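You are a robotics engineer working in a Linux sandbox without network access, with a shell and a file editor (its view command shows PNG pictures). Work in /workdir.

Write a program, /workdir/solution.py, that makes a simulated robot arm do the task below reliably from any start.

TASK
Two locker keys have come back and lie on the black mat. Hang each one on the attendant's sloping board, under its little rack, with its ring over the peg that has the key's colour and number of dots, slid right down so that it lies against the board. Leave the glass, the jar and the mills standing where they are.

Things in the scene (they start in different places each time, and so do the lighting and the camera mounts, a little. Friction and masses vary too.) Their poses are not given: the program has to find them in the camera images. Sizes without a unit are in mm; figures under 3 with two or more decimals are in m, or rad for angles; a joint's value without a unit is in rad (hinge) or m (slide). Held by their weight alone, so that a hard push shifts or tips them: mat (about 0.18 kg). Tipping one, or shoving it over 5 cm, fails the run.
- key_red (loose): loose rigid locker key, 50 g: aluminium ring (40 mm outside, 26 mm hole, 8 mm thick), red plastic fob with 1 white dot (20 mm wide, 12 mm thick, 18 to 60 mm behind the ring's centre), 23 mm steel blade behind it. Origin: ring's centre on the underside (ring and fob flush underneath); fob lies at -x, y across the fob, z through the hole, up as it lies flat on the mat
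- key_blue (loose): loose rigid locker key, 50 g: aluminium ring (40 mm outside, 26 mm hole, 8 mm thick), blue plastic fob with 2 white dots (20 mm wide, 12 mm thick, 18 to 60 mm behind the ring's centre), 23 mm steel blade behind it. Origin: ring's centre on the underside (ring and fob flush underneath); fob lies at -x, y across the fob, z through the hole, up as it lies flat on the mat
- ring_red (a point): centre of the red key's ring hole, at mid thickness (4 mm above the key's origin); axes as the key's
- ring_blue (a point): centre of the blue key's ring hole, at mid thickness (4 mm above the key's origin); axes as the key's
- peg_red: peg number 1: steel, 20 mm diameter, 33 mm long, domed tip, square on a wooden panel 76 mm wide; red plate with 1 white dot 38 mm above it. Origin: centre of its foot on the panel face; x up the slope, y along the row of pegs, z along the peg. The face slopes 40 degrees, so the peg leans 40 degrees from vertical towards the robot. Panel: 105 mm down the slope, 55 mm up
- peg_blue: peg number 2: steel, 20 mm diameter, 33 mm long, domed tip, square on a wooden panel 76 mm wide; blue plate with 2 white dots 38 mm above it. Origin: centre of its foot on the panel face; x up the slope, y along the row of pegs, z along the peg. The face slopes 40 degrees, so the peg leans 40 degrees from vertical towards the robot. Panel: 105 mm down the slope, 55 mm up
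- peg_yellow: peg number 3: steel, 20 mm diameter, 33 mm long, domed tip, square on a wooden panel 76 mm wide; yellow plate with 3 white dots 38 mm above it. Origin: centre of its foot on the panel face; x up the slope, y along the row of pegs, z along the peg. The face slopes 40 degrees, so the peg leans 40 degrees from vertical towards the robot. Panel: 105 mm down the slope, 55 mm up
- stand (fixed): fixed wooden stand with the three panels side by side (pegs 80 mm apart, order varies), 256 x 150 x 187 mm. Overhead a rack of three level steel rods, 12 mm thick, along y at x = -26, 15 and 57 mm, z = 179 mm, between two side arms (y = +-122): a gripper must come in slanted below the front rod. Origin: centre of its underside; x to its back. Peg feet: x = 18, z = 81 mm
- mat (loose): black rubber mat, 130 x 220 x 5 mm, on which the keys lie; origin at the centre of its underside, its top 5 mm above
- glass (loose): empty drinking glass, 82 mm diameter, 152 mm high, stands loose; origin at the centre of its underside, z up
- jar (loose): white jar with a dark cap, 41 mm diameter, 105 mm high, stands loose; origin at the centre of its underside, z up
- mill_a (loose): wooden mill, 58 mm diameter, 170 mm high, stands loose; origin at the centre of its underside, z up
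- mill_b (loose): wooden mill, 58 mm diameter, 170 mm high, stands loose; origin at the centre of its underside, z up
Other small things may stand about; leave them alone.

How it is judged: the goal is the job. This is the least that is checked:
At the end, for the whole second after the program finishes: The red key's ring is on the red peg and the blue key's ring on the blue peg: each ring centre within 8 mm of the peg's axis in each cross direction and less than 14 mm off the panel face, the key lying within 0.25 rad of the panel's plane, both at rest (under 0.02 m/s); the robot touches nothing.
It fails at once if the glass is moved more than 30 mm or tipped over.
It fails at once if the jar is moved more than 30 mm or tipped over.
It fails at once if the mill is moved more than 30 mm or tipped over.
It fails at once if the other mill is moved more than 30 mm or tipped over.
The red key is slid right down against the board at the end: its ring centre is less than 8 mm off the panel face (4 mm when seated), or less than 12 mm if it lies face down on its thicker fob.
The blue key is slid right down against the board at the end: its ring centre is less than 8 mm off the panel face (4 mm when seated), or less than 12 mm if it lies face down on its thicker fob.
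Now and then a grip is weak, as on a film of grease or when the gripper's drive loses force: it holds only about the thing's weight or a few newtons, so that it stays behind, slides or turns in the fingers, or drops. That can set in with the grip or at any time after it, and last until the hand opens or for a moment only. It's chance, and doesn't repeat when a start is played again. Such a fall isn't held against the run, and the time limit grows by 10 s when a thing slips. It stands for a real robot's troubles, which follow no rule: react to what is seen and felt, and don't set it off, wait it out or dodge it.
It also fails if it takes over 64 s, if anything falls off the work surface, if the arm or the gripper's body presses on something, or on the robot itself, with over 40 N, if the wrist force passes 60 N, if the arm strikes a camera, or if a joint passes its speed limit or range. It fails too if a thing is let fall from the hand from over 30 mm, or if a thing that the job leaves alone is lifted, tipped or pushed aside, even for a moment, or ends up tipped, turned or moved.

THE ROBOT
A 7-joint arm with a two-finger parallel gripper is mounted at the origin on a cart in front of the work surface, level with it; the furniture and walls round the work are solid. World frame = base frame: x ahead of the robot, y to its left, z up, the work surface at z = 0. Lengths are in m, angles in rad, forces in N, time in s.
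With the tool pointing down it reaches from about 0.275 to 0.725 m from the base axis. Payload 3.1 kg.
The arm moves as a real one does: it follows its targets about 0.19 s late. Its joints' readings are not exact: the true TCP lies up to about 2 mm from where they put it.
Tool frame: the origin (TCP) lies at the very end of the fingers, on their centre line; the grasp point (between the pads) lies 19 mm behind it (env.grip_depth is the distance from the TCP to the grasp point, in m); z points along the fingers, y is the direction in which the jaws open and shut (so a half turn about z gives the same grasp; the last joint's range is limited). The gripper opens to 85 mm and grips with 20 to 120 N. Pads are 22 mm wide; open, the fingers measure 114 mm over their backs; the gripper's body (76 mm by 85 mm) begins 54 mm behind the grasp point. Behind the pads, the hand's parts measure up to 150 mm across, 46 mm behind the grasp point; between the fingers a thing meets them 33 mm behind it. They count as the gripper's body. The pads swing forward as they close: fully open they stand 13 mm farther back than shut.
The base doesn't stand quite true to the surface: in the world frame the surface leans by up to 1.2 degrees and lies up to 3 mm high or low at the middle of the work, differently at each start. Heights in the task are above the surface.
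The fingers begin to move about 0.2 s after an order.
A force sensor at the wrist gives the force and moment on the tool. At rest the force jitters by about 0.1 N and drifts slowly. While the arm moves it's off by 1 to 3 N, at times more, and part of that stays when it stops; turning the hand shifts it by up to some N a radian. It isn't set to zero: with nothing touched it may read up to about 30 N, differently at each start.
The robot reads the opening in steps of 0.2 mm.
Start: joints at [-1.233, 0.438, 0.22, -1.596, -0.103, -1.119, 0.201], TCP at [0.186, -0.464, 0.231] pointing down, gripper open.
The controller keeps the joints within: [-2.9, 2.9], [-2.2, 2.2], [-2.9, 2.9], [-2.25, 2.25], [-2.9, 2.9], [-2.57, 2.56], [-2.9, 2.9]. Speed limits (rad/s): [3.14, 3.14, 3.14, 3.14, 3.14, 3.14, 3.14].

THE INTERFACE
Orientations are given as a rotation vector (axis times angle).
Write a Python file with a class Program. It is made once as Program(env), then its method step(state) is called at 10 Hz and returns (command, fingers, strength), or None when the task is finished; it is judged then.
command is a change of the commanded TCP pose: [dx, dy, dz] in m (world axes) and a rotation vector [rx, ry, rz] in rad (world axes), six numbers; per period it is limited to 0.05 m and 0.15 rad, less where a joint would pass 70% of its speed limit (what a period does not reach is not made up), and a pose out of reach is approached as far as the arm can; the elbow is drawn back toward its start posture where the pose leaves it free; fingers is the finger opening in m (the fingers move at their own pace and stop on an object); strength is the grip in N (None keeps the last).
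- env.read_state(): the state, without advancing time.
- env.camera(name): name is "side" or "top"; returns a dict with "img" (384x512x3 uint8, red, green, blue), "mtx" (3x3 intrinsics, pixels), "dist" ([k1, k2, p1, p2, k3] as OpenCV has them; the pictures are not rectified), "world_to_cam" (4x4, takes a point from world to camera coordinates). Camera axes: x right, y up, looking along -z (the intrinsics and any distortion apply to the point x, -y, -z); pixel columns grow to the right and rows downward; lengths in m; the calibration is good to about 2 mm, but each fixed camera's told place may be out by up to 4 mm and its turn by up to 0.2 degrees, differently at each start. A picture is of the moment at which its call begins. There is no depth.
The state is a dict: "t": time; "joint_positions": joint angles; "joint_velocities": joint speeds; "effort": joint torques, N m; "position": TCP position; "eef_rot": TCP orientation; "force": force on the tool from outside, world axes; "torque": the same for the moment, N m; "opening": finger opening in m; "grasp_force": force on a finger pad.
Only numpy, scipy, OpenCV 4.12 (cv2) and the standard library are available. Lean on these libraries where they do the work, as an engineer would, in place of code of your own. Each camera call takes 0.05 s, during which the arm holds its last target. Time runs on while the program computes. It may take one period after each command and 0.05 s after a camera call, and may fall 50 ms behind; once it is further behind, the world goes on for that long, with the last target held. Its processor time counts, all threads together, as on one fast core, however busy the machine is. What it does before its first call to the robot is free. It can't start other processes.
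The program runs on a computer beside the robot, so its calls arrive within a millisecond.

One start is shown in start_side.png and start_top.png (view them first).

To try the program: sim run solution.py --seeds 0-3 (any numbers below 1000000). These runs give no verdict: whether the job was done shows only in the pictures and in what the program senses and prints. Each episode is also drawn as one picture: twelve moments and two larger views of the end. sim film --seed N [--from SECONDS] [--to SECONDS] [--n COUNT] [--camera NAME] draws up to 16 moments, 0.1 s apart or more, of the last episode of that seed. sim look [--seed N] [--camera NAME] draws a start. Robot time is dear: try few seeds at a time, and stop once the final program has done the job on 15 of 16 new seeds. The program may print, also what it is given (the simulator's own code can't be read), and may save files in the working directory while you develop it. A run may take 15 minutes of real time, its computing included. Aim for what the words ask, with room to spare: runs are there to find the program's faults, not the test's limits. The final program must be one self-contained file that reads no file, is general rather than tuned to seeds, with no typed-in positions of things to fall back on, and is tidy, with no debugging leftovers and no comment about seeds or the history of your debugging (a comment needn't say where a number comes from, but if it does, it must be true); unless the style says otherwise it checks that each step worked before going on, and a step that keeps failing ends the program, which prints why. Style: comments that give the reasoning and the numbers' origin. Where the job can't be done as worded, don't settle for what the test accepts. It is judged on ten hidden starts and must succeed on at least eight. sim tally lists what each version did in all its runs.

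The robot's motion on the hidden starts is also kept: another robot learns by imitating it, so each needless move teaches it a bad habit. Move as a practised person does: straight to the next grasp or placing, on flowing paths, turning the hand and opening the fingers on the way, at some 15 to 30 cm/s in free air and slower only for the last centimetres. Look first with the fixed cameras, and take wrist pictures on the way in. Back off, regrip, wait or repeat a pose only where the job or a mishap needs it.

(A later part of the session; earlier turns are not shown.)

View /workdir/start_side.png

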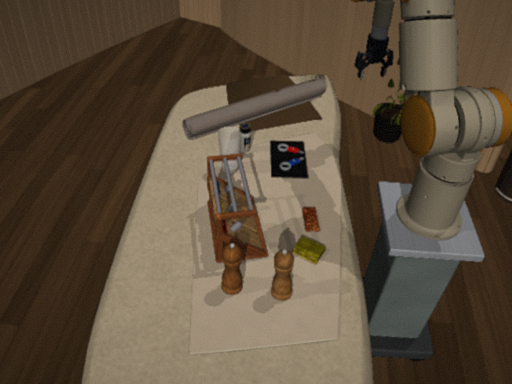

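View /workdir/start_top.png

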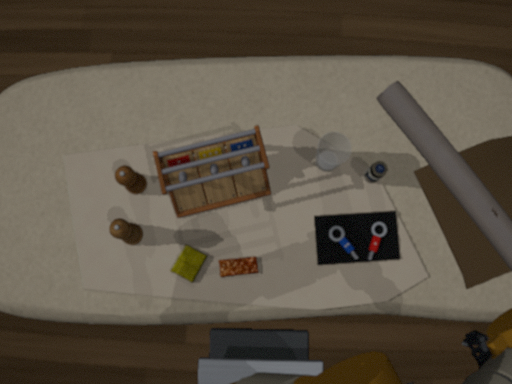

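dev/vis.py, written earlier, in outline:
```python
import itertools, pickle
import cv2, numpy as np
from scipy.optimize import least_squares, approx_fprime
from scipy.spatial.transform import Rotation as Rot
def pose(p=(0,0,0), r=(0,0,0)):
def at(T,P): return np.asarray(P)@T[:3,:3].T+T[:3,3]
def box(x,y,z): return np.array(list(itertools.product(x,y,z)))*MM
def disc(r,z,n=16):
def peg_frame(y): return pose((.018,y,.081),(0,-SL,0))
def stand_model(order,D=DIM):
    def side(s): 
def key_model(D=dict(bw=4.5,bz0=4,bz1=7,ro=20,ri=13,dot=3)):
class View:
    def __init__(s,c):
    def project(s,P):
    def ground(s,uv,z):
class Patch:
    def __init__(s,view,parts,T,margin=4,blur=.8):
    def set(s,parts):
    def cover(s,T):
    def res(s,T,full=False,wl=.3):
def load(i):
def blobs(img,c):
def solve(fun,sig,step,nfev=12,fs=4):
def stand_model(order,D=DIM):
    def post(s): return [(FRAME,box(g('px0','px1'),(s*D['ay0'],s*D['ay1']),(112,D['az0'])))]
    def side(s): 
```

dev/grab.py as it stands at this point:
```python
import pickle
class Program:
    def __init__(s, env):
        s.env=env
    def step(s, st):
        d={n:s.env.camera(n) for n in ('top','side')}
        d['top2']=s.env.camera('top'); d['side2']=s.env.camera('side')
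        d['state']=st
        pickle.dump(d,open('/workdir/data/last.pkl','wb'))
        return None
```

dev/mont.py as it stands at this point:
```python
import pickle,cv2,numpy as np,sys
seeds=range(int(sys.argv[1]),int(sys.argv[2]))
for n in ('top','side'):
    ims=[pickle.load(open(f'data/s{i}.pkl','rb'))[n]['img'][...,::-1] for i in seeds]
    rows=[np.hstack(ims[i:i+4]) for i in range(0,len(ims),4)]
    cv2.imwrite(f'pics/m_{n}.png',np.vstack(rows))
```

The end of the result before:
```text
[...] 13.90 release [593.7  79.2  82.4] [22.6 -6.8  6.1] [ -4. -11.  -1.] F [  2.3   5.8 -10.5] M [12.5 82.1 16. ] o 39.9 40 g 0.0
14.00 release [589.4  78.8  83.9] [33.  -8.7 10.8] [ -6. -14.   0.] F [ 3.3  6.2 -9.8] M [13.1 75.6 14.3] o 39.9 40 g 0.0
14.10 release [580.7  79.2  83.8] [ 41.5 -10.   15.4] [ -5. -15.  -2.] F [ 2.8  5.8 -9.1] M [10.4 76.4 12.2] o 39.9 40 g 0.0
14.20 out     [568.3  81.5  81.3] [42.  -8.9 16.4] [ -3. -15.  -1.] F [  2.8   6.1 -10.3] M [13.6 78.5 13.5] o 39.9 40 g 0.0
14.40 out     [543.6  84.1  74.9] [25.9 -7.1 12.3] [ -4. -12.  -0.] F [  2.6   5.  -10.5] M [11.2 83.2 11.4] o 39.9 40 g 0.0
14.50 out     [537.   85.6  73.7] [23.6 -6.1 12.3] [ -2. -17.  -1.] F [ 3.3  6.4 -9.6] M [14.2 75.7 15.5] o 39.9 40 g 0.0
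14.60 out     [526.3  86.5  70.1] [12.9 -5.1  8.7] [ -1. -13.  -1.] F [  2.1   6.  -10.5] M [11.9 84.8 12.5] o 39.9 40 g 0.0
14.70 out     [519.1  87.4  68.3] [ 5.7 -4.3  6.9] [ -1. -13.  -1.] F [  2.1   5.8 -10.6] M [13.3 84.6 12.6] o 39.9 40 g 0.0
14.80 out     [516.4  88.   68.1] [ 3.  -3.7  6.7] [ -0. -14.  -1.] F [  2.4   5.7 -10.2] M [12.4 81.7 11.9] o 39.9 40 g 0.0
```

```bash
cd /workdir; cat > dev/pz.py <<'E'
import sys; sys.path.insert(0,'dev')
from vis import *
def items(fn):
    f=open(fn,'rb')
    while 1:
        try: yield pickle.load(f)
        except EOFError: return
rows=[]
P=list(items(sys.argv[1]))
for n in ('top','side'):
  row=[]
  for tag,st,c in P[1:]:
    v=View(c[n]); T=pose(st['position'],st['eef_rot']); u,w=v.project(at(T,[[.02,0,0]]))[0].astype(int)
    im=np.pad(v.img,((60,60),(60,60),(0,0)))[w+20:w+100,u+20:u+100,::-1]
    row.append((255*(cv2.resize(im,None,fx=6,fy=6,interpolation=cv2.INTER_CUBIC).clip(0,200)/200)**.7).astype('uint8'))
  rows.append(row)
cv2.imwrite('pics/z1.png',np.vstack([np.hstack(r[i:i+3]) for i in (0,3) for r in rows]))
E
python3 dev/pz.py data/pics0.pkl
```

View /workdir/pics/z1.png

View /workdir/pics/film_12_0.png

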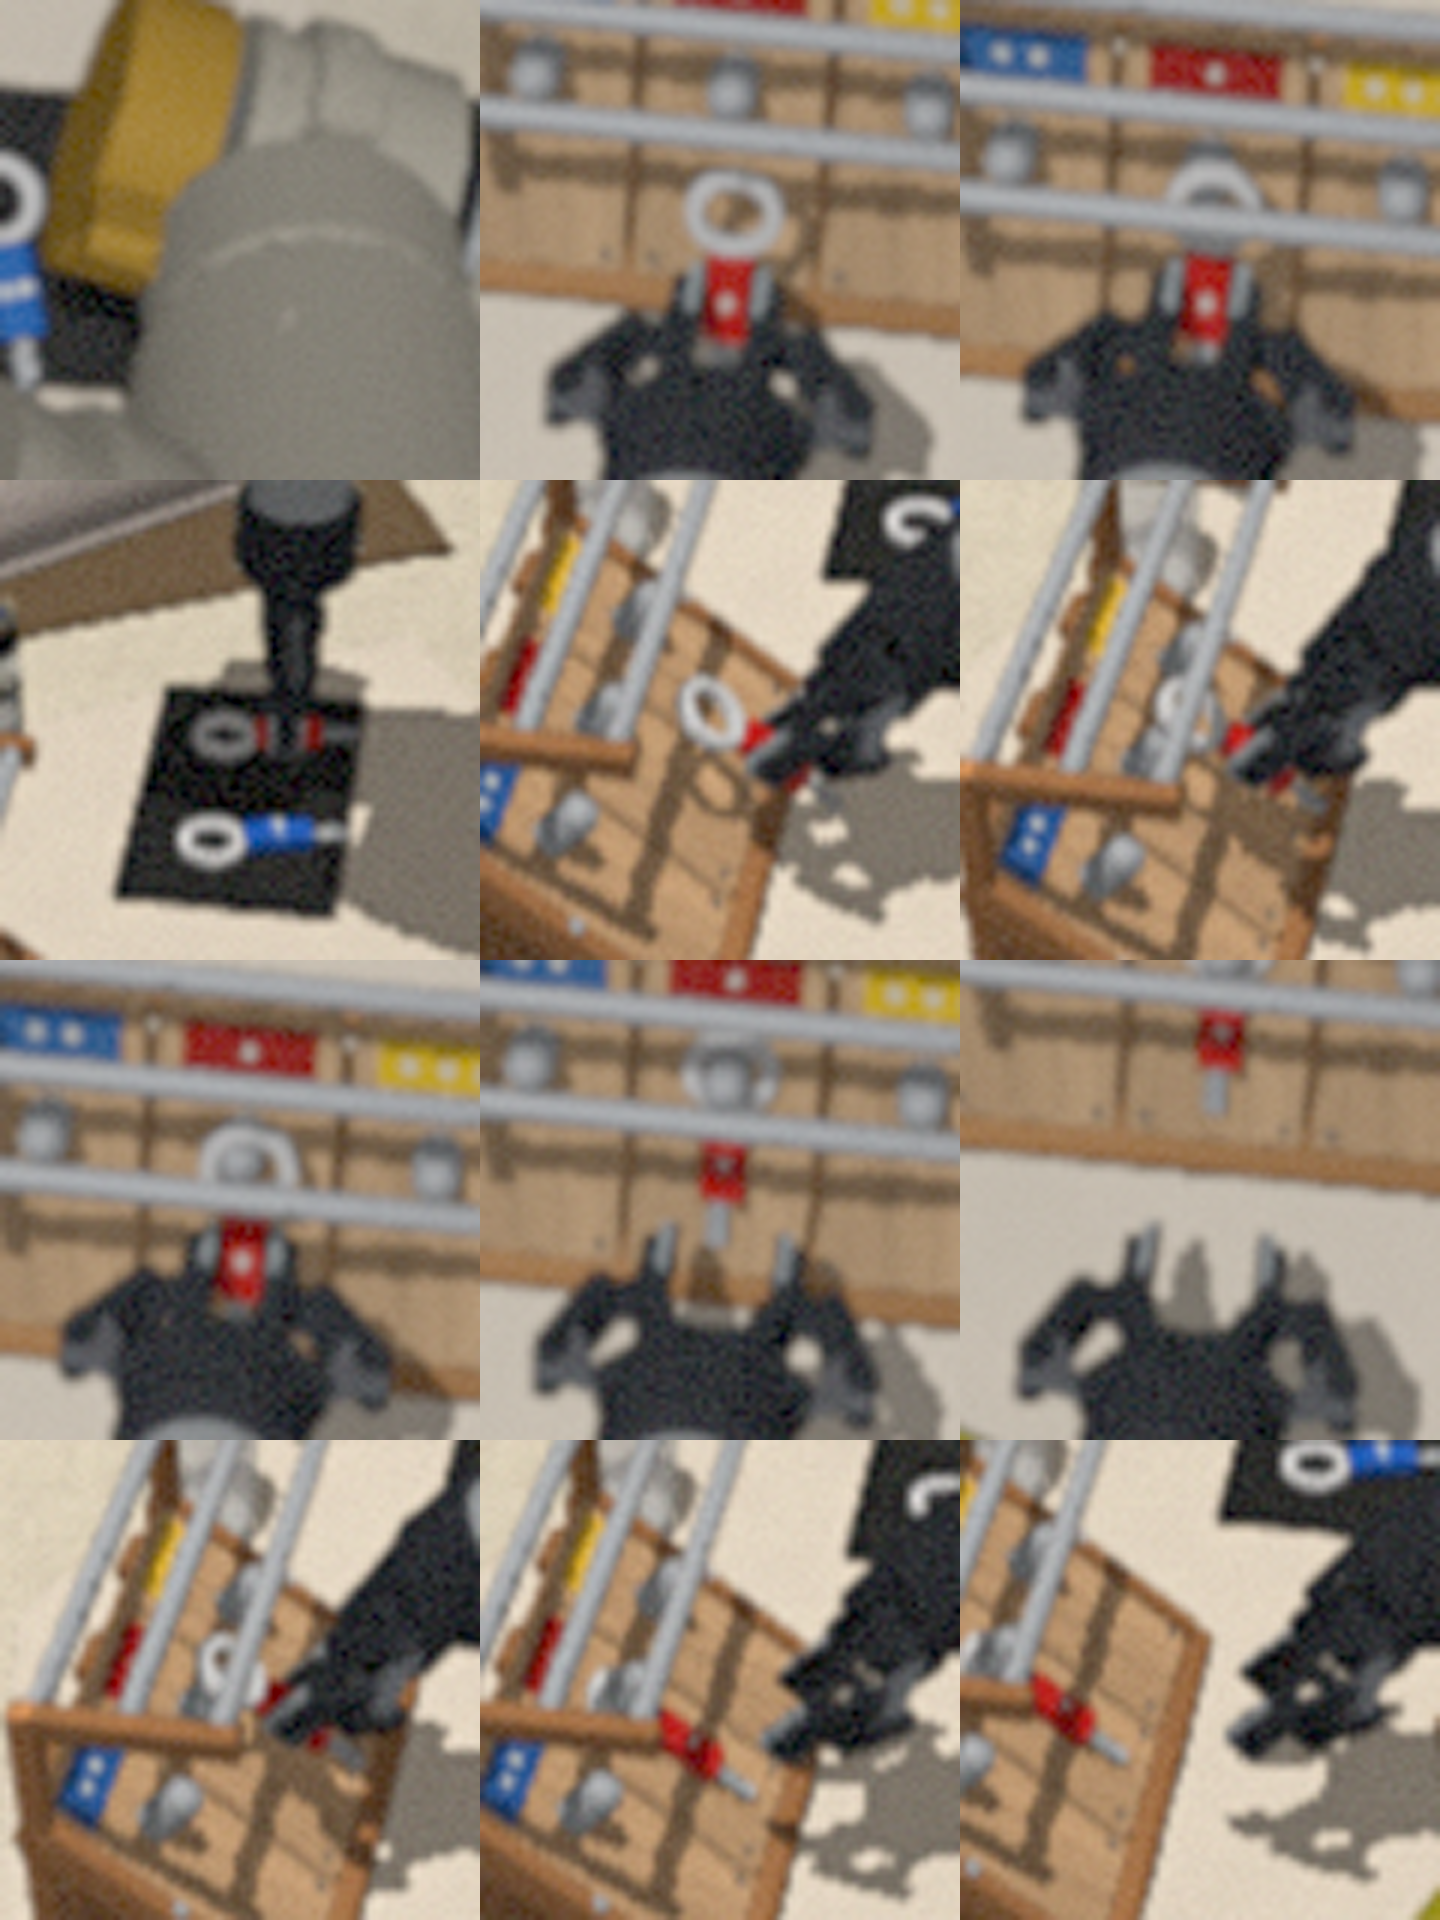

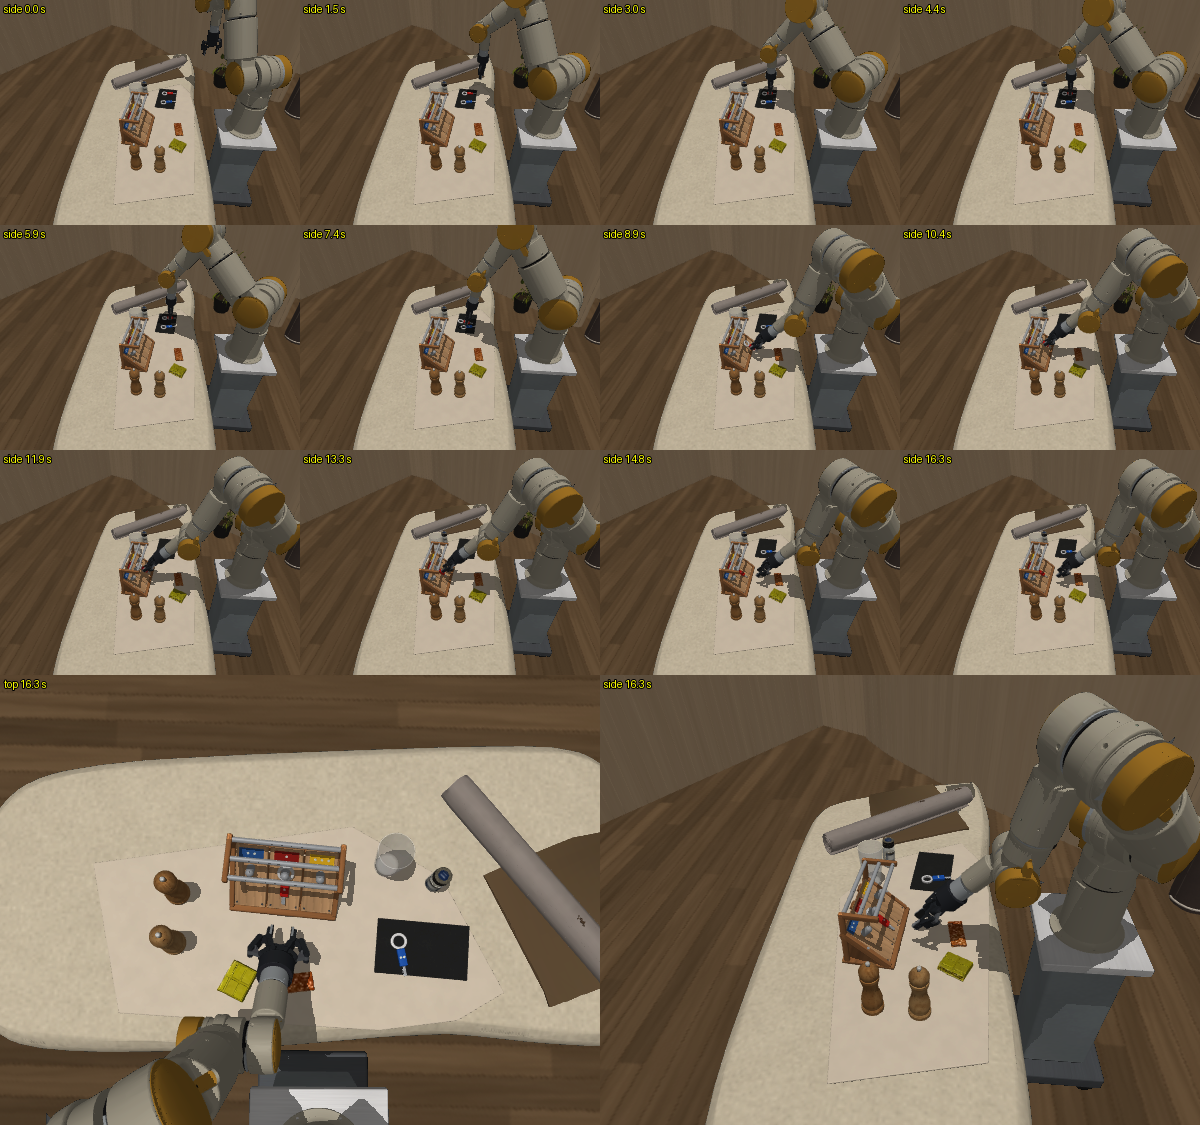

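```bash
cd /workdir; cat > dev/kin.py <<'E'
import sys; sys.path.insert(0,'dev')
from vis import *
np.set_printoptions(precision=4,suppress=True,linewidth=200)
def items(fn):
    f=open(fn,'rb')
    while 1:
        try: yield pickle.load(f)
        except EOFError: return
L=list(items('data/log0.pkl'))
for l in L[::8]+L[-1:]: print(l[0],l[1]['joint_positions'],l[1]['position'])
def fk(q,p,sg):
    T=pose((0,0,p[0]),(0,0,q[0]))@pose(r=(0,q[1]*sg[0],0))@pose((0,0,p[1]),(0,0,q[2]))@pose(r=(0,q[3]*sg[1],0))@pose((0,0,p[2]),(0,0,q[4]))@pose(r=(0,q[5]*sg[2],0))@pose((0,p[4],p[3]),(0,0,0))@pose(r=(0,0,q[6]))
    return T
for sg in ((1,-1,-1),):
    o=least_squares(lambda p:np.concatenate([fk(l[1]['joint_positions'],p,sg)[:3,3]-l[1]['position'] for l in L]),[.4,.5,.5,.4,0]); print(sg,o.x,np.abs(o.fun).max())
    for l in L[::40]: print(Rot.from_matrix(fk(l[1]['joint_positions'],o.x,sg)[:3,:3].T@pose(r=l[1]['eef_rot'])[:3,:3]).as_rotvec())
    T=fk([-1.233, 0.438, 0.22, -1.596, -0.103, -1.119, 0.201],o.x,sg);print(T)
E
python3 dev/kin.py
```

```text
go [-1.2325  0.4452  0.2207 -1.6017 -0.1017 -1.1194  0.2013] [ 0.1854 -0.46    0.2258]
go [-1.0868  0.4595  0.2892 -1.7372 -0.1548 -0.9581  0.0593] [ 0.2707 -0.4129  0.1811]
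go [-0.8383  0.6297  0.3917 -1.7894 -0.3214 -0.7776 -0.1547] [ 0.4094 -0.3229  0.0891]
go [-0.7175  0.8066  0.3357 -1.7373 -0.3944 -0.6526 -0.2262] [ 0.4519 -0.2996  0.0132]
touch [-0.6832  0.8232  0.2887 -1.7127 -0.3447 -0.6434 -0.2666] [ 0.4522 -0.2991  0.0092]
touch [-0.6583  0.8383  0.2538 -1.6941 -0.3086 -0.6364 -0.2974] [ 0.4521 -0.299   0.0053]
touched [-0.6404  0.8482  0.2285 -1.6803 -0.2802 -0.6326 -0.3216] [ 0.4522 -0.299   0.0032]
close [-0.6283  0.8482  0.2126 -1.6694 -0.2561 -0.6389 -0.3415] [ 0.4526 -0.2985  0.0055]
carry [-0.6215  0.83    0.2022 -1.6615 -0.2335 -0.6658 -0.3597] [ 0.4505 -0.2987  0.0166]
carry [-0.4053  0.6498  0.1347 -1.961  -0.0583 -0.3253 -0.2723] [ 0.476  -0.1842  0.054 ]
carry [ 0.2248  0.6996 -0.0122 -2.2025  0.4046  0.3434 -0.1413] [0.5145 0.0121 0.059 ]
carry [ 0.533   0.8118 -0.1401 -2.0642  0.6289  0.4283 -0.0916] [0.5559 0.0829 0.0709]
look1 [ 0.5698  0.8257 -0.2294 -1.9832  0.5854  0.3273 -0.0495] [0.5788 0.0811 0.0852]
insert [ 0.5889  0.8361 -0.2726 -1.949   0.5413  0.284  -0.0017] [0.5893 0.0803 0.0924]
insert [ 0.59    0.8558 -0.2766 -1.9425  0.508   0.2937  0.0371] [0.5938 0.0803 0.0881]
insert [ 0.5872  0.8731 -0.2769 -1.9343  0.4866  0.3008  0.0604] [0.5979 0.0804 0.0834]
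release [ 0.5843  0.8768 -0.282  -1.9322  0.4769  0.3023  0.075 ] [0.6    0.0766 0.0841]
release [ 0.6105  0.8629 -0.2778 -1.9897  0.4802  0.3424  0.0873] [0.5807 0.0792 0.0838]
out [ 0.6655  0.8484 -0.2045 -2.1779  0.5308  0.5221  0.1265] [0.5164 0.088  0.0681]
(1, -1, -1) [ 0.3611  0.4118  0.3555  0.3258 -0.0616] 0.030354724231452024
[-0.     -0.      3.1412]
[ 0.     -0.      3.1412]
[0.     0.     3.1412]
[0.     0.     3.1412]
[[-0.3725  0.928   0.      0.1824]
 [ 0.928   0.3725  0.     -0.4657]
 [ 0.      0.0001 -1.      0.253 ]
 [ 0.      0.      0.      1.    ]]
```

```bash
cd /workdir; cat > dev/kin.py <<'E'
import sys; sys.path.insert(0,'dev')
from vis import *
np.set_printoptions(precision=4,suppress=True,linewidth=200)
def items(fn):
    f=open(fn,'rb')
    while 1:
        try: yield pickle.load(f)
        except EOFError: return
L=list(items('data/log0.pkl'))
AX=np.array([[0,0,1],[0,1,0],[0,0,1],[0,-1,0],[0,0,1],[0,-1,0],[0,0,1]])
def fk(q,p):
    off=[(0,0,0),(p[0],p[1],p[2]),(p[3],p[4],0),(p[5],p[6],p[7]),(p[8],0,0),(p[9],p[10],p[11]),(p[12],p[13],p[14])]
    T=np.eye(4)
    for o,a,x in zip(off,AX,q): T=T@pose(o,a*x)
    return T
o=least_squares(lambda p:np.r_[np.concatenate([fk(l[1]['joint_positions'],p)[:3,3]-l[1]['position'] for l in L]),p*1e-6],np.zeros(15)); print(o.x,np.abs(o.fun).max())
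print(fk([-1.233, 0.438, 0.22, -1.596, -0.103, -1.119, 0.201],o.x))
for l in L[62:90]: print(l[0],l[1]['joint_positions'],l[1]['position'])
E
python3 dev/kin.py
```

```text
[-0.      0.0597  0.366  -0.      0.0597  0.     -0.0993  0.4167 -0.      0.     -0.037   0.3268 -0.     -0.037   0.3603] 4.166899999988329e-07
[[-0.3725  0.928   0.      0.1863]
 [ 0.928   0.3725  0.     -0.464 ]
 [ 0.      0.0001 -1.      0.2311]
 [ 0.      0.      0.      1.    ]]
lift [-0.6215  0.8482  0.2022 -1.6633 -0.2419 -0.6453 -0.3532] [ 0.4513 -0.2984  0.0069]
lift [-0.6216  0.8438  0.2022 -1.663  -0.2382 -0.6531 -0.356 ] [ 0.45   -0.2978  0.0091]
carry [-0.6215  0.83    0.2022 -1.6615 -0.2335 -0.6658 -0.3597] [ 0.4505 -0.2987  0.0166]
carry [-0.6217  0.8108  0.2026 -1.66   -0.2272 -0.683  -0.3639] [ 0.4509 -0.2996  0.027 ]
carry [-0.621   0.7886  0.2046 -1.6615 -0.2171 -0.6893 -0.3655] [ 0.4551 -0.2991  0.038 ]
carry [-0.6122  0.7639  0.204  -1.6846 -0.2017 -0.6817 -0.3648] [ 0.455  -0.2903  0.0455]
carry [-0.59    0.738   0.1998 -1.7262 -0.18   -0.6412 -0.355 ] [ 0.4588 -0.2741  0.0496]
carry [-0.5568  0.7113  0.187  -1.7804 -0.1534 -0.577  -0.3391] [ 0.4626 -0.2554  0.0523]
carry [-0.5133  0.6867  0.1718 -1.8423 -0.1232 -0.4982 -0.319 ] [ 0.4669 -0.2324  0.0533]
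carry [-0.4625  0.6659  0.1544 -1.9034 -0.0916 -0.4131 -0.2964] [ 0.4714 -0.2083  0.0537]
carry [-0.4053  0.6498  0.1347 -1.961  -0.0583 -0.3253 -0.2723] [ 0.476  -0.1842  0.054 ]
carry [-0.3411  0.6391  0.1127 -2.0136 -0.0222 -0.2365 -0.2476] [ 0.4806 -0.1598  0.0543]
carry [-0.27    0.6341  0.0887 -2.0604  0.0181 -0.1476 -0.2235] [ 0.4852 -0.1354  0.0544]
carry [-0.1927  0.6341  0.064  -2.1011  0.0646 -0.0596 -0.2012] [ 0.4899 -0.1109  0.055 ]
carry [-0.1106  0.6347  0.04   -2.1348  0.1192  0.027  -0.1828] [ 0.4963 -0.0866  0.058 ]
carry [-0.0265  0.6444  0.0196 -2.1618  0.1824  0.1106 -0.1689] [ 0.5012 -0.0618  0.0588]
carry [ 0.0579  0.6595  0.0043 -2.1823  0.2529  0.1914 -0.1587] [ 0.5057 -0.037   0.0588]
carry [ 0.1417  0.6779 -0.0059 -2.1959  0.3278  0.2692 -0.1501] [ 0.5101 -0.0124  0.0589]
carry [ 0.2248  0.6996 -0.0122 -2.2025  0.4046  0.3434 -0.1413] [0.5145 0.0121 0.059 ]
carry [ 0.3066  0.7242 -0.0159 -2.2025  0.4815  0.4122 -0.1327] [0.518  0.0364 0.0587]
carry [ 0.381   0.7491 -0.0225 -2.197   0.5482  0.4631 -0.1239] [0.5187 0.0569 0.0574]
carry [ 0.4413  0.7701 -0.0354 -2.177   0.5972  0.4921 -0.1165] [0.524  0.0734 0.0586]
carry [ 0.4839  0.7849 -0.0541 -2.152   0.6271  0.4977 -0.1116] [0.5304 0.084  0.0609]
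carry [ 0.5076  0.7934 -0.0787 -2.1239  0.6374  0.4885 -0.1081] [0.54   0.0873 0.0657]
carry [ 0.5188  0.8007 -0.1047 -2.0974  0.638   0.4636 -0.1045] [0.5472 0.0855 0.0682]
carry [ 0.5262  0.8068 -0.1252 -2.0773  0.6374  0.4428 -0.0991] [0.5523 0.0833 0.0698]
carry [ 0.533   0.8118 -0.1401 -2.0642  0.6289  0.4283 -0.0916] [0.5559 0.0829 0.0709]
carry [ 0.5393  0.8159 -0.1501 -2.058   0.6208  0.4211 -0.0822] [0.5575 0.083  0.0713]
```

```bash
cd /workdir; cat > dev/arm.py <<'E'
import sys; sys.path.insert(0,'/workdir/dev')
from vis import *
AX=np.array([[0,0,1],[0,1,0],[0,0,1],[0,-1,0],[0,0,1],[0,-1,0],[0,0,1]])
OFF=[(0,0,0),(0,.0597,.366),(0,.0597,0),(0,-.0993,.4167),(0,0,0),(0,-.037,.3268),(0,-.037,.3603)]
Q0=np.array([-1.233, 0.438, 0.22, -1.596, -0.103, -1.119, 0.201])
def fk(q):
    T=np.eye(4);o_=[];a_=[]
    for o,a,x in zip(OFF,AX,q): T=T@pose(o,a*x); o_.append(T[:3,3]); a_.append(T[:3,:3]@a)
    a_=np.array(a_); J=np.r_[np.cross(a_,T[:3,3]-np.array(o_)).T,a_.T]
    return T@pose(r=(0,0,np.pi)),J
def ik(q,M,g=.05):
    T,J=fk(q); q=q+g*(np.eye(7)-np.linalg.pinv(J)@J)@(Q0-q)
    for _ in range(4):
        T,J=fk(q); e=np.r_[M[:3,3]-T[:3,3],Rot.from_matrix(M[:3,:3]@T[:3,:3].T).as_rotvec()]
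        q=q+J.T@np.linalg.solve(J@J.T+1e-4*np.eye(6),e)
    return q
def items(fn):
    f=open(fn,'rb')
    while 1:
        try: yield pickle.load(f)
        except EOFError: return
def tr(x,y,z): return pose(np.array([x,y,z])*MM)
DOWN=np.diag([1,-1,-1,1.])
def line(A,B,v=.25):
    dp=B[:3,3]-A[:3,3]; dr=Rot.from_matrix(B[:3,:3]@A[:3,:3].T).as_rotvec(); n=int(np.ceil(max(np.linalg.norm(dp)/v,np.linalg.norm(dr))/.1))
    for k in range(1,n+1):
        R=pose(r=dr*k/n)@A; R[:3,3]=A[:3,3]+dp*k/n; yield R
if __name__=='__main__':
    np.set_printoptions(precision=2,suppress=True,linewidth=200)
    L=list(items('data/log0.pkl'))
    for g in (0,.02,.05,.1,.2):
        q=Q0; e=[]
        for l in L:
            q=ik(q,pose(l[1]['position'],l[1]['eef_rot']),g); e.append(q-l[1]['joint_positions'])
        print(g,np.abs(e).max(0))
    for sx,sy,yaw in ((.6265,.082,-5),(.58,.07,-8),(.58,.07,8),(.58,.07,25),(.58,.15,25),(.57,.07,8)):
      for py in (-.08,0,.08):
        out=[]
        for u,n,dt in ((-75,55,0),(-38,45,0),(-32,42,0),(-38,45,-8),(0,42,0)):
          P=pose((sx,sy,0),(0,0,np.radians(yaw)))@peg_frame(py)
          K=pose((.5,-.2,.005))@tr(-36,0,40)@DOWN
          q=Q0
          for M in itertools.chain(line(fk(Q0)[0],K),[K]*25): q=ik(q,M)
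          B=P@tr(u,0,n)@pose(r=(0,-np.radians(dt),0))@tr(-36,0,2.5)@DOWN
          qs=[]
          for M in itertools.chain(line(K,B),[B]*8): q=ik(q,M); qs.append(q)
          out.append(np.array(qs)[:,3].min())
        print(sx,sy,yaw,py,np.array(out),q,np.abs(np.diff(qs,axis=0)).max())
E
OMP_NUM_THREADS=1 python3 dev/arm.py
```

```text
0 [0.19 0.12 0.26 0.14 0.41 0.1  0.41]
0.02 [0.19 0.09 0.25 0.14 0.4  0.09 0.39]
0.05 [0.19 0.07 0.25 0.14 0.39 0.09 0.38]
0.1 [0.19 0.08 0.25 0.14 0.38 0.08 0.36]
0.2 [0.19 0.1  0.25 0.14 0.36 0.07 0.34]
0.6265 0.082 -5 -0.08 [-2.3  -2.19 -2.17 -2.12 -2.12] [ 0.36  0.78 -0.19 -2.09  0.26  0.39  0.09] 0.1476257176531753
0.6265 0.082 -5 0 [-2.19 -2.14 -2.13 -2.1  -2.1 ] [ 0.68  0.9  -0.37 -1.95  0.36  0.28  0.25] 0.1401496336816167
0.6265 0.082 -5 0.08 [-2.15 -2.12 -2.11 -2.09 -2.09] [ 0.94  1.04 -0.53 -1.8   0.37  0.14  0.48] 0.13167943612081173
0.58 0.07 -8 -0.08 [-2.44 -2.33 -2.31 -2.23 -2.23] [ 0.39  0.75 -0.17 -2.22  0.35  0.49  0.08] 0.17538877495518598
0.58 0.07 -8 0 [-2.28 -2.21 -2.19 -2.16 -2.16] [ 0.75  0.88 -0.38 -2.06  0.47  0.34  0.24] 0.16118605122639085
0.58 0.07 -8 0.08 [-2.2  -2.16 -2.15 -2.13 -2.13] [ 1.03  1.04 -0.57 -1.89  0.47  0.16  0.49] 0.14871534978846174
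0.58 0.07 8 -0.08 [-2.52 -2.42 -2.4  -2.29 -2.32] [-0.1   0.63  0.16 -2.32  0.    0.49 -0.15] 0.14078505673487202
0.58 0.07 8 0 [-2.51 -2.39 -2.36 -2.26 -2.28] [ 0.24  0.66  0.04 -2.28  0.22  0.5  -0.1 ] 0.11492149021553831
0.58 0.07 8 0.08 [-2.4  -2.28 -2.27 -2.22 -2.21] [ 0.6   0.73 -0.13 -2.17  0.4   0.44 -0.03] 0.12125796321439898
0.58 0.07 25 -0.08 [-2.46 -2.39 -2.37 -2.29 -2.32] [-0.59  0.6   0.55 -2.32 -0.33  0.3  -0.3 ] 0.11075798064199906
0.58 0.07 25 0 [-2.56 -2.47 -2.46 -2.36 -2.4 ] [-0.28  0.58  0.4  -2.4  -0.16  0.44 -0.28] 0.10605181633963758
0.58 0.07 25 0.08 [-2.63 -2.52 -2.5  -2.38 -2.42] [ 0.05  0.58  0.29 -2.42  0.06  0.53 -0.26] 0.09241404503172487
0.58 0.15 25 -0.08 [-2.46 -2.37 -2.35 -2.26 -2.29] [-0.24  0.61  0.38 -2.29 -0.17  0.37 -0.25] 0.09227819576112892
0.58 0.15 25 0 [-2.52 -2.41 -2.39 -2.28 -2.31] [ 0.07  0.61  0.25 -2.31  0.03  0.45 -0.23] 0.08803475037835842
0.58 0.15 25 0.08 [-2.52 -2.4  -2.37 -2.28 -2.29] [ 0.4   0.63  0.14 -2.28  0.24  0.48 -0.21] 0.09268151537519662
0.57 0.07 8 -0.08 [-2.56 -2.45 -2.43 -2.32 -2.35] [-0.11  0.62  0.17 -2.35  0.01  0.52 -0.16] 0.14279580670724246
0.57 0.07 8 0 [-2.54 -2.42 -2.4  -2.28 -2.31] [ 0.24  0.65  0.05 -2.31  0.23  0.52 -0.11] 0.11543759514095735
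0.57 0.07 8 0.08 [-2.43 -2.31 -2.29 -2.23 -2.23] [ 0.61  0.72 -0.12 -2.19  0.42  0.46 -0.04] 0.1222235999695282
```

```bash
cd /workdir; cat > dev/t4.py <<'E'
import sys; sys.path.insert(0,'dev')
from arm import *
np.set_printoptions(precision=3,suppress=True,linewidth=200)
L=list(items('data/log0.pkl'))
for a,b in zip(L[::4],L[1::4]):
    q=a[1]['joint_positions']; T,J=fk(q); n=np.linalg.svd(J)[2][-1]; n*=np.sign(n[2])
    print(a[0],q,n,'%.3f'%(n@(Q0-q)),'%.4f'%(n@(b[1]['joint_positions']-q)))
E
python3 dev/t4.py
cat > /tmp/g.sh <<'E'
for i in $(seq 8 19); do sim run dev/grab.py --seeds $i | head -1; mv data/last.pkl data/s$i.pkl; done
E
bash /tmp/g.sh; python3 dev/mont.py 8 20
```

View /workdir/pics/m_top.png

```text
go [-1.233  0.445  0.221 -1.602 -0.102 -1.119  0.201] [-0.498 -0.185  0.692 -0.281 -0.283  0.027  0.28 ] -0.000 -0.0000
go [-1.204  0.443  0.234 -1.634 -0.111 -1.082  0.168] [-0.5   -0.181  0.689 -0.28  -0.285  0.027  0.285] 0.002 -0.0008
go [-1.087  0.46   0.289 -1.737 -0.155 -0.958  0.059] [-0.498 -0.163  0.673 -0.281 -0.307  0.022  0.315] 0.015 -0.0060
go [-0.961  0.528  0.344 -1.791 -0.226 -0.849 -0.047] [-0.473 -0.137  0.641 -0.283 -0.365  0.012  0.366] 0.049 -0.0101
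go [-0.838  0.63   0.392 -1.789 -0.321 -0.778 -0.155] [-0.437 -0.108  0.596 -0.282 -0.436 -0.008  0.415] 0.092 -0.0142
go [-0.755  0.739  0.389 -1.751 -0.387 -0.715 -0.218] [-0.397 -0.091  0.542 -0.279 -0.507 -0.021  0.453] 0.136 -0.0151
go [-0.718  0.807  0.336 -1.737 -0.394 -0.653 -0.226] [-0.364 -0.093  0.494 -0.273 -0.556 -0.014  0.48 ] 0.176 -0.0122
touch [-0.698  0.817  0.31  -1.724 -0.368 -0.645 -0.247] [-0.356 -0.099  0.486 -0.274 -0.564 -0.004  0.483] 0.218 -0.0112
touch [-0.683  0.823  0.289 -1.713 -0.345 -0.643 -0.267] [-0.351 -0.104  0.483 -0.274 -0.568  0.004  0.484] 0.255 -0.0096
touch [-0.67   0.831  0.27  -1.703 -0.325 -0.64  -0.283] [-0.346 -0.108  0.478 -0.274 -0.573  0.01   0.486] 0.287 -0.0083
touch [-0.658  0.838  0.254 -1.694 -0.309 -0.636 -0.297] [-0.341 -0.111  0.474 -0.274 -0.577  0.016  0.487] 0.314 -0.0072
touch [-0.648  0.845  0.24  -1.686 -0.294 -0.633 -0.31 ] [-0.336 -0.114  0.47  -0.274 -0.581  0.021  0.489] 0.337 -0.0064
touched [-0.64   0.848  0.228 -1.68  -0.28  -0.633 -0.322] [-0.334 -0.117  0.469 -0.274 -0.583  0.025  0.489] 0.358 -0.0052
close [-0.634  0.848  0.22  -1.674 -0.267 -0.635 -0.332] [-0.333 -0.119  0.47  -0.275 -0.583  0.029  0.488] 0.377 -0.0055
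close [-0.628  0.848  0.213 -1.669 -0.256 -0.639 -0.341] [-0.332 -0.122  0.472 -0.275 -0.582  0.032  0.486] 0.393 -0.0040
lift [-0.624  0.848  0.205 -1.665 -0.247 -0.642 -0.349] [-0.332 -0.124  0.473 -0.276 -0.582  0.034  0.485] 0.408 -0.0053
carry [-0.622  0.83   0.202 -1.661 -0.233 -0.666 -0.36 ] [-0.34  -0.129  0.489 -0.278 -0.57   0.034  0.475] 0.426 -0.0039
carry [-0.59   0.738  0.2   -1.726 -0.18  -0.641 -0.355] [-0.356 -0.134  0.503 -0.278 -0.547  0.049  0.472] 0.440 -0.0035
carry [-0.405  0.65   0.135 -1.961 -0.058 -0.325 -0.272] [-0.254 -0.102  0.34  -0.244 -0.629  0.112  0.584] 0.387 -0.0082
carry [-0.111  0.635  0.04  -2.135  0.119  0.027 -0.183] [-0.025 -0.006  0.011  0.151  0.681 -0.157 -0.698] -0.126 0.0138
carry [ 0.225  0.7   -0.012 -2.203  0.405  0.343 -0.141] [-0.296 -0.134  0.316  0.03   0.552 -0.075 -0.695] 0.149 0.0026
carry [ 0.484  0.785 -0.054 -2.152  0.627  0.498 -0.112] [-0.399 -0.192  0.437 -0.041  0.419  0.06  -0.658] 0.239 -0.0215
carry [ 0.533  0.812 -0.14  -2.064  0.629  0.428 -0.092] [-0.346 -0.193  0.379 -0.014  0.459  0.035 -0.698] 0.220 -0.0174
look1 [ 0.556  0.825 -0.172 -2.051  0.598  0.411 -0.052] [-0.322 -0.192  0.353  0.001  0.479  0.013 -0.711] 0.254 -0.0076
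look1 [ 0.57   0.826 -0.229 -1.983  0.585  0.327 -0.05 ] [-0.259 -0.166  0.277  0.035  0.534 -0.027 -0.736] 0.156 -0.0065
insert [ 0.582  0.828 -0.264 -1.949  0.563  0.284 -0.03 ] [-0.22  -0.148  0.231  0.055  0.563 -0.052 -0.744] 0.116 -0.0154
insert [ 0.589  0.836 -0.273 -1.949  0.541  0.284 -0.002] [-0.214 -0.148  0.227  0.059  0.566 -0.059 -0.744] 0.148 -0.0077
insert [ 0.59   0.846 -0.275 -1.946  0.523  0.288  0.02 ] [-0.213 -0.149  0.228  0.059  0.565 -0.062 -0.744] 0.181 -0.0063
insert [ 0.59   0.856 -0.277 -1.942  0.508  0.294  0.037] [-0.212 -0.151  0.231  0.059  0.563 -0.064 -0.744] 0.210 -0.0049
insert [ 0.59   0.865 -0.277 -1.939  0.496  0.297  0.05 ] [-0.212 -0.152  0.234  0.059  0.562 -0.066 -0.744] 0.232 -0.0039
insert [ 0.587  0.873 -0.277 -1.934  0.487  0.301  0.06 ] [-0.212 -0.154  0.236  0.059  0.561 -0.067 -0.744] 0.248 -0.0025
in [ 0.586  0.877 -0.277 -1.932  0.48   0.302  0.067] [-0.211 -0.154  0.236  0.059  0.561 -0.068 -0.744] 0.258 -0.0019
release [ 0.584  0.877 -0.282 -1.932  0.477  0.302  0.075] [-0.21  -0.155  0.236  0.06   0.561 -0.069 -0.744] 0.267 -0.0021
release [ 0.591  0.877 -0.283 -1.936  0.473  0.302  0.08 ] [-0.209 -0.154  0.235  0.06   0.562 -0.071 -0.744] 0.274 -0.0017
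release [ 0.61   0.863 -0.278 -1.99   0.48   0.342  0.087] [-0.237 -0.174  0.267  0.048  0.54  -0.058 -0.738] 0.348 -0.0005
out [ 0.655  0.849 -0.216 -2.149  0.524  0.492  0.116] [-0.334 -0.226  0.371  0.001  0.455 -0.002 -0.702] 0.542 -0.0010
seed 8: ran (1.5 s)
seed 9: ran (1.5 s)
seed 10: ran (1.5 s)
seed 11: ran (1.5 s)
seed 12: ran (1.5 s)
seed 13: ran (1.5 s)
seed 14: ran (1.5 s)
seed 15: ran (1.5 s)
seed 16: ran (1.5 s)
seed 17: ran (1.5 s)
seed 18: ran (1.5 s)
seed 19: ran (1.5 s)
```

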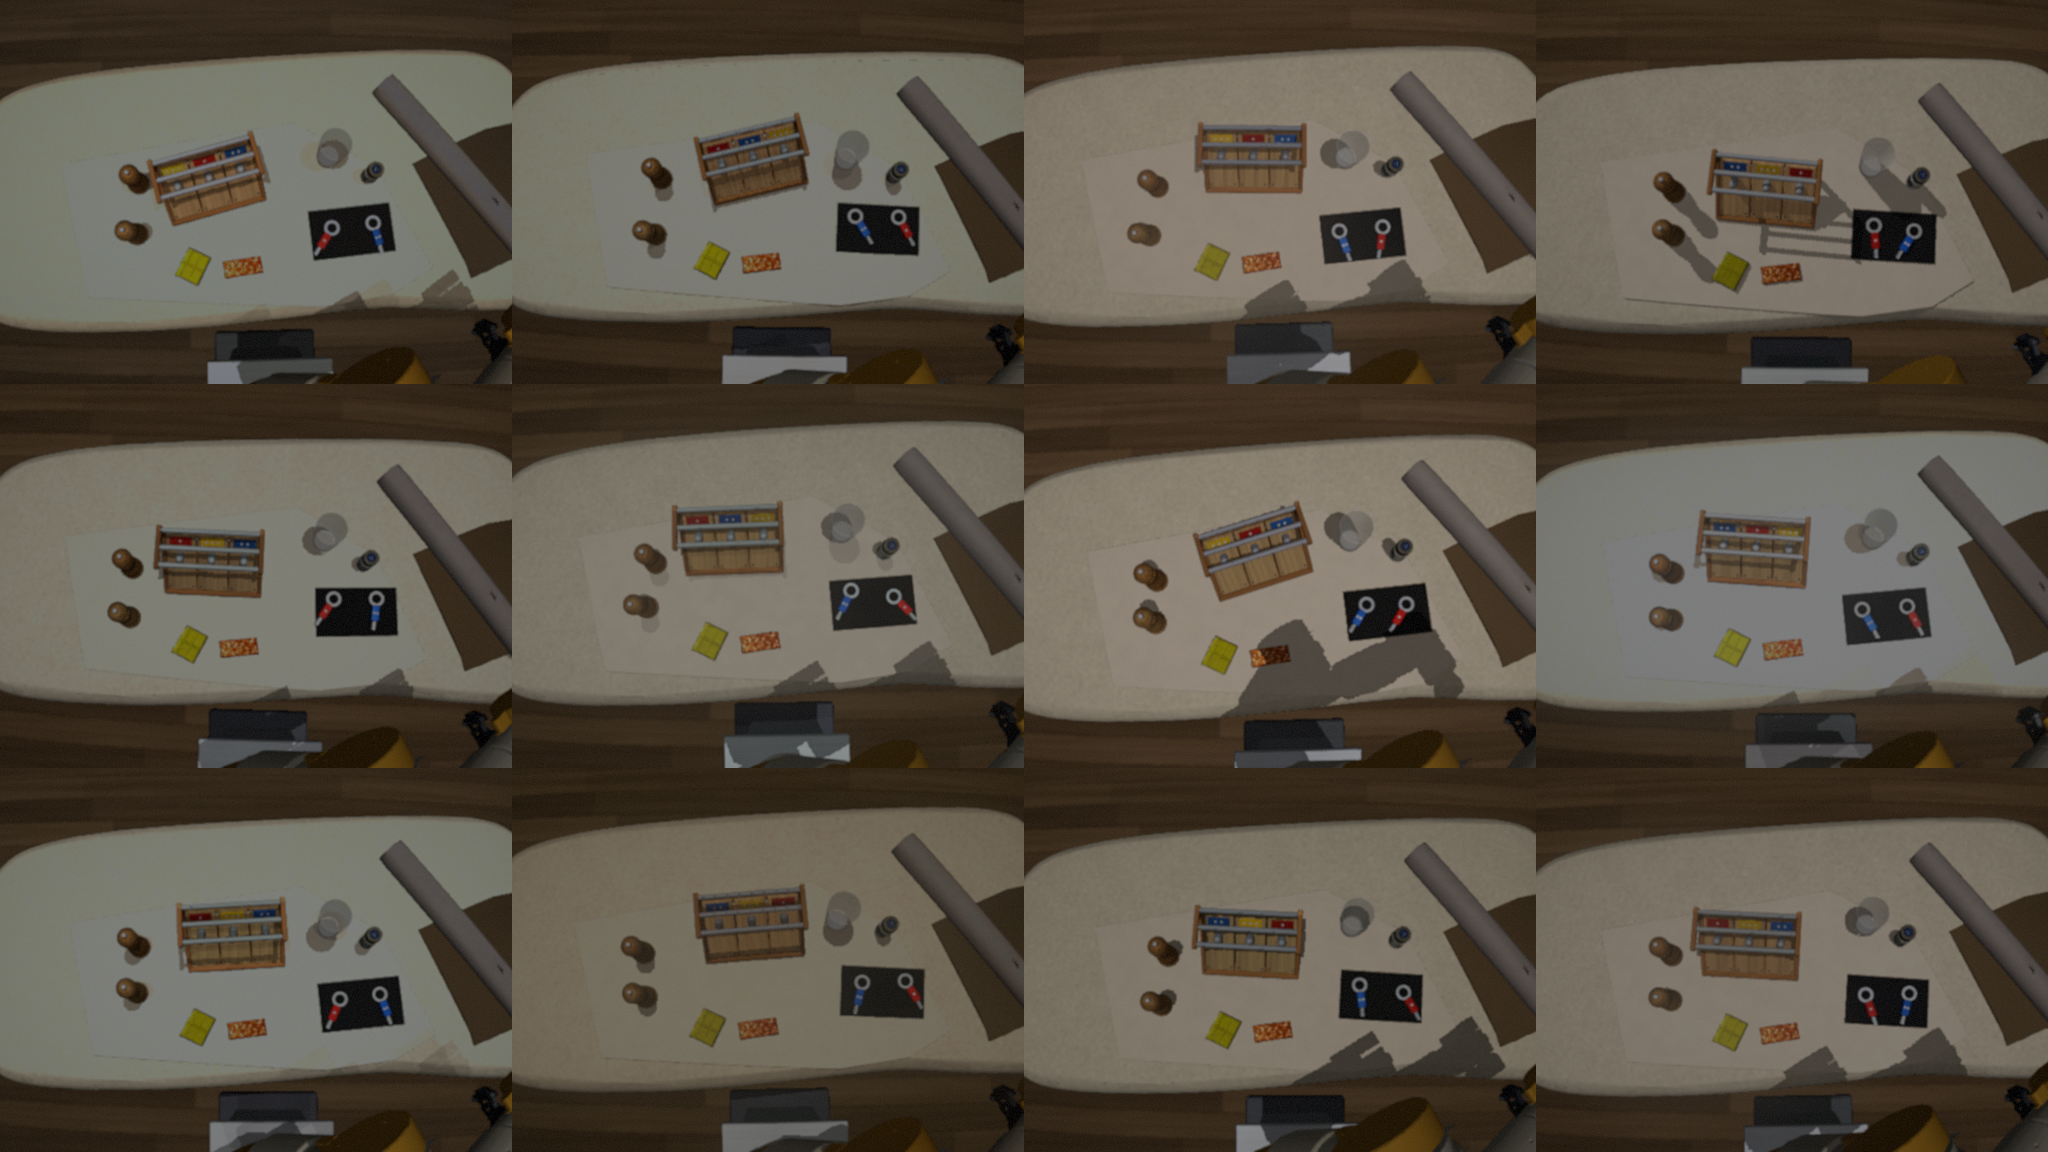

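```bash
cd /workdir; sed -i 's/@(Q0-q)$/@((Q0-q)*[0,1,1,1,1,1,0])/; s/def ik(q,M,g=.05)/def ik(q,M,g=.1)/; s/((-75,55,0),(-38,45,0),(-32,42,0),(-38,45,-8),(0,42,0))/((-38,45,0),(0,42,0),(0,0,0),(-38,45,-6),(0,42,-6),(-38,45,-12),(-60,50,-16))/' dev/arm.py; sed -i 's/(.57,.07,8))/(.58,.06,18),(.65,.15,-6))/' dev/arm.py; OMP_NUM_THREADS=1 python3 dev/arm.py; sed 's/range(8)/range(20)/; s/fits.pkl/fits20.pkl/' dev/t1.py > dev/t1b.py;  OMP_NUM_THREADS=1 python3 dev/t1b.py 2>&1 | grep '^\['
```

```text
0 [0.19 0.12 0.26 0.14 0.41 0.1  0.41]
0.02 [0.09 0.05 0.11 0.06 0.17 0.04 0.18]
0.05 [0.02 0.01 0.03 0.01 0.04 0.01 0.05]
0.1 [0.04 0.01 0.05 0.03 0.06 0.01 0.05]
0.2 [0.08 0.03 0.11 0.07 0.14 0.01 0.11]
0.6265 0.082 -5 -0.08 [-2.19 -2.09 -2.02 -2.1  -2.01 -2.02 -2.03] [ 0.34  0.73 -0.19 -2.02  0.13 -0.01  0.18] 0.11098359455721146
0.6265 0.082 -5 0 [-2.08 -2.02 -1.98 -2.03 -1.97 -1.98 -1.98] [ 0.6   0.8  -0.29 -1.93  0.11 -0.06  0.41] 0.10358253438728626
0.6265 0.082 -5 0.08 [-2.04 -1.99 -1.95 -1.99 -1.95 -1.95 -1.95] [ 0.79  0.88 -0.35 -1.82  0.04 -0.15  0.65] 0.08836677719576419
0.58 0.07 -8 -0.08 [-2.33 -2.22 -2.15 -2.23 -2.13 -2.15 -2.15] [ 0.4   0.69 -0.22 -2.14  0.23  0.08  0.16] 0.12323877380949
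0.58 0.07 -8 0 [-2.18 -2.1  -2.05 -2.12 -2.05 -2.06 -2.07] [ 0.69  0.79 -0.34 -2.04  0.21  0.    0.42] 0.11638483889396994
0.58 0.07 -8 0.08 [-2.1  -2.05 -2.01 -2.05 -2.01 -2.01 -2.02] [ 0.89  0.87 -0.41 -1.91  0.12 -0.1   0.69] 0.10483108731005153
0.58 0.07 8 -0.08 [-2.44 -2.33 -2.24 -2.32 -2.21 -2.2  -2.19] [-0.04  0.59  0.09 -2.18  0.14  0.04 -0.25] 0.09095776210011541
0.58 0.07 8 0 [-2.4  -2.28 -2.2  -2.28 -2.17 -2.17 -2.17] [ 0.31  0.63 -0.07 -2.16  0.19  0.06 -0.06] 0.08859203064761292
0.58 0.07 8 0.08 [-2.28 -2.18 -2.12 -2.19 -2.11 -2.12 -2.12] [ 0.65  0.71 -0.22 -2.09  0.21  0.04  0.16] 0.097137667536569
0.58 0.07 25 -0.08 [-2.39 -2.3  -2.21 -2.27 -2.17 -2.15 -2.13] [-0.41  0.57  0.38 -2.1   0.1  -0.14 -0.66] 0.07997954660073708
0.58 0.07 25 0 [-2.5  -2.41 -2.31 -2.38 -2.28 -2.25 -2.23] [-0.16  0.54  0.29 -2.21  0.13 -0.02 -0.51] 0.06851164568140877
0.58 0.07 25 0.08 [-2.54 -2.44 -2.34 -2.42 -2.31 -2.29 -2.27] [ 0.17  0.54  0.15 -2.26  0.18  0.08 -0.34] 0.06200428254461954
0.58 0.15 25 -0.08 [-2.38 -2.29 -2.19 -2.26 -2.16 -2.14 -2.13] [-0.12  0.58  0.25 -2.1   0.09 -0.08 -0.46] 0.06281395038255255
0.58 0.15 25 0 [-2.43 -2.32 -2.22 -2.3  -2.19 -2.18 -2.17] [ 0.19  0.59  0.12 -2.15  0.14  0.01 -0.3 ] 0.05753130000757389
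0.58 0.15 25 0.08 [-2.4  -2.29 -2.21 -2.28 -2.18 -2.18 -2.17] [ 0.53  0.63 -0.03 -2.15  0.19  0.05 -0.13] 0.07457028777808361
0.58 0.06 18 -0.08 [-2.43 -2.34 -2.24 -2.32 -2.21 -2.19 -2.17] [-0.32  0.56  0.3  -2.15  0.1  -0.07 -0.52] 0.08922835300995421
0.58 0.06 18 0 [-2.49 -2.38 -2.29 -2.37 -2.26 -2.24 -2.23] [-0.02  0.56  0.17 -2.21  0.14  0.03 -0.35] 0.07217302936924574
0.58 0.06 18 0.08 [-2.48 -2.36 -2.27 -2.35 -2.23 -2.23 -2.22] [ 0.34  0.59  0.01 -2.21  0.2   0.08 -0.17] 0.0770774462068477
0.65 0.15 -6 -0.08 [-2.05 -1.99 -1.95 -2.   -1.95 -1.95 -1.95] [ 0.56  0.81 -0.28 -1.9   0.08 -0.08  0.42] 0.09860131538052691
0.65 0.15 -6 0 [-2.01 -1.96 -1.93 -1.97 -1.92 -1.93 -1.93] [ 0.74  0.88 -0.34 -1.79  0.01 -0.16  0.66] 0.08979654189422787
0.65 0.15 -6 0.08 [-1.98 -1.94 -1.91 -1.95 -1.91 -1.91 -1.91] [ 0.86  0.94 -0.34 -1.66 -0.1  -0.27  0.9 ] 0.07823940724697381
[ 0.6277  0.0821 -0.0038] [ 0.9  -0.26 -5.35] 0.0031 5 28014.795332722642 1.4844746589660645
[0.6137 0.1408 0.0039] [ 0.3   0.72 18.6 ] -0.0007 4 29970.816591148236 1.4078030586242676
[ 0.6055  0.0856 -0.007 ] [ 1.17 -0.64 -3.28] -0.0002 3 29966.884378343173 1.654623031616211
[ 0.5875  0.0755 -0.    ] [-0.14 -1.57  9.49] 0.0 2 24584.80909813685 1.0580854415893555
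[ 0.6461  0.1008 -0.0012] [-0.38  0.19 -3.84] -0.0022 8 27831.56133882505 1.3786180019378662
[6.380e-01 1.245e-01 5.000e-04] [ 0.95 -0.62  1.49] -0.0002 3 32852.13224557722 1.0355820655822754
[ 0.6207  0.0861 -0.0007] [-0.1   0.3   3.76] 0.0007 4 18002.424293206557 1.2207584381103516
[0.6268 0.1322 0.0031] [ 0.7  -1.15  0.13] 0.0006 3 33818.23870047729 1.1417572498321533
[0.6022 0.1386 0.0064] [1.500e-01 1.000e-02 1.455e+01] 0.0004 12 30017.645765630685 1.7061820030212402
[ 0.6451  0.0847 -0.0105] [-0.22  1.18 14.29] 0.0027 8 24450.34584604323 2.0100064277648926
[ 0.6504  0.0788 -0.004 ] [ 0.51  0.02 -1.9 ] 0.0004 3 21604.452727988373 1.1591665744781494
[ 0.5892  0.0986 -0.0024] [-0.48 -0.03 -4.91] -0.0063 12 22856.755048522573 2.3157424926757812
[0.5994 0.1381 0.0015] [-0.51 -1.1  -1.17] -0.0 3 30039.285352429113 0.8497347831726074
[0.6416 0.1285 0.0012] [0.1  0.25 0.86] 0.0025 5 27700.596546726418 1.434539794921875
[0.6399 0.0945 0.003 ] [-0.39 -1.08 16.68] -0.0019 12 26604.322687035594 1.6252360343933105
```

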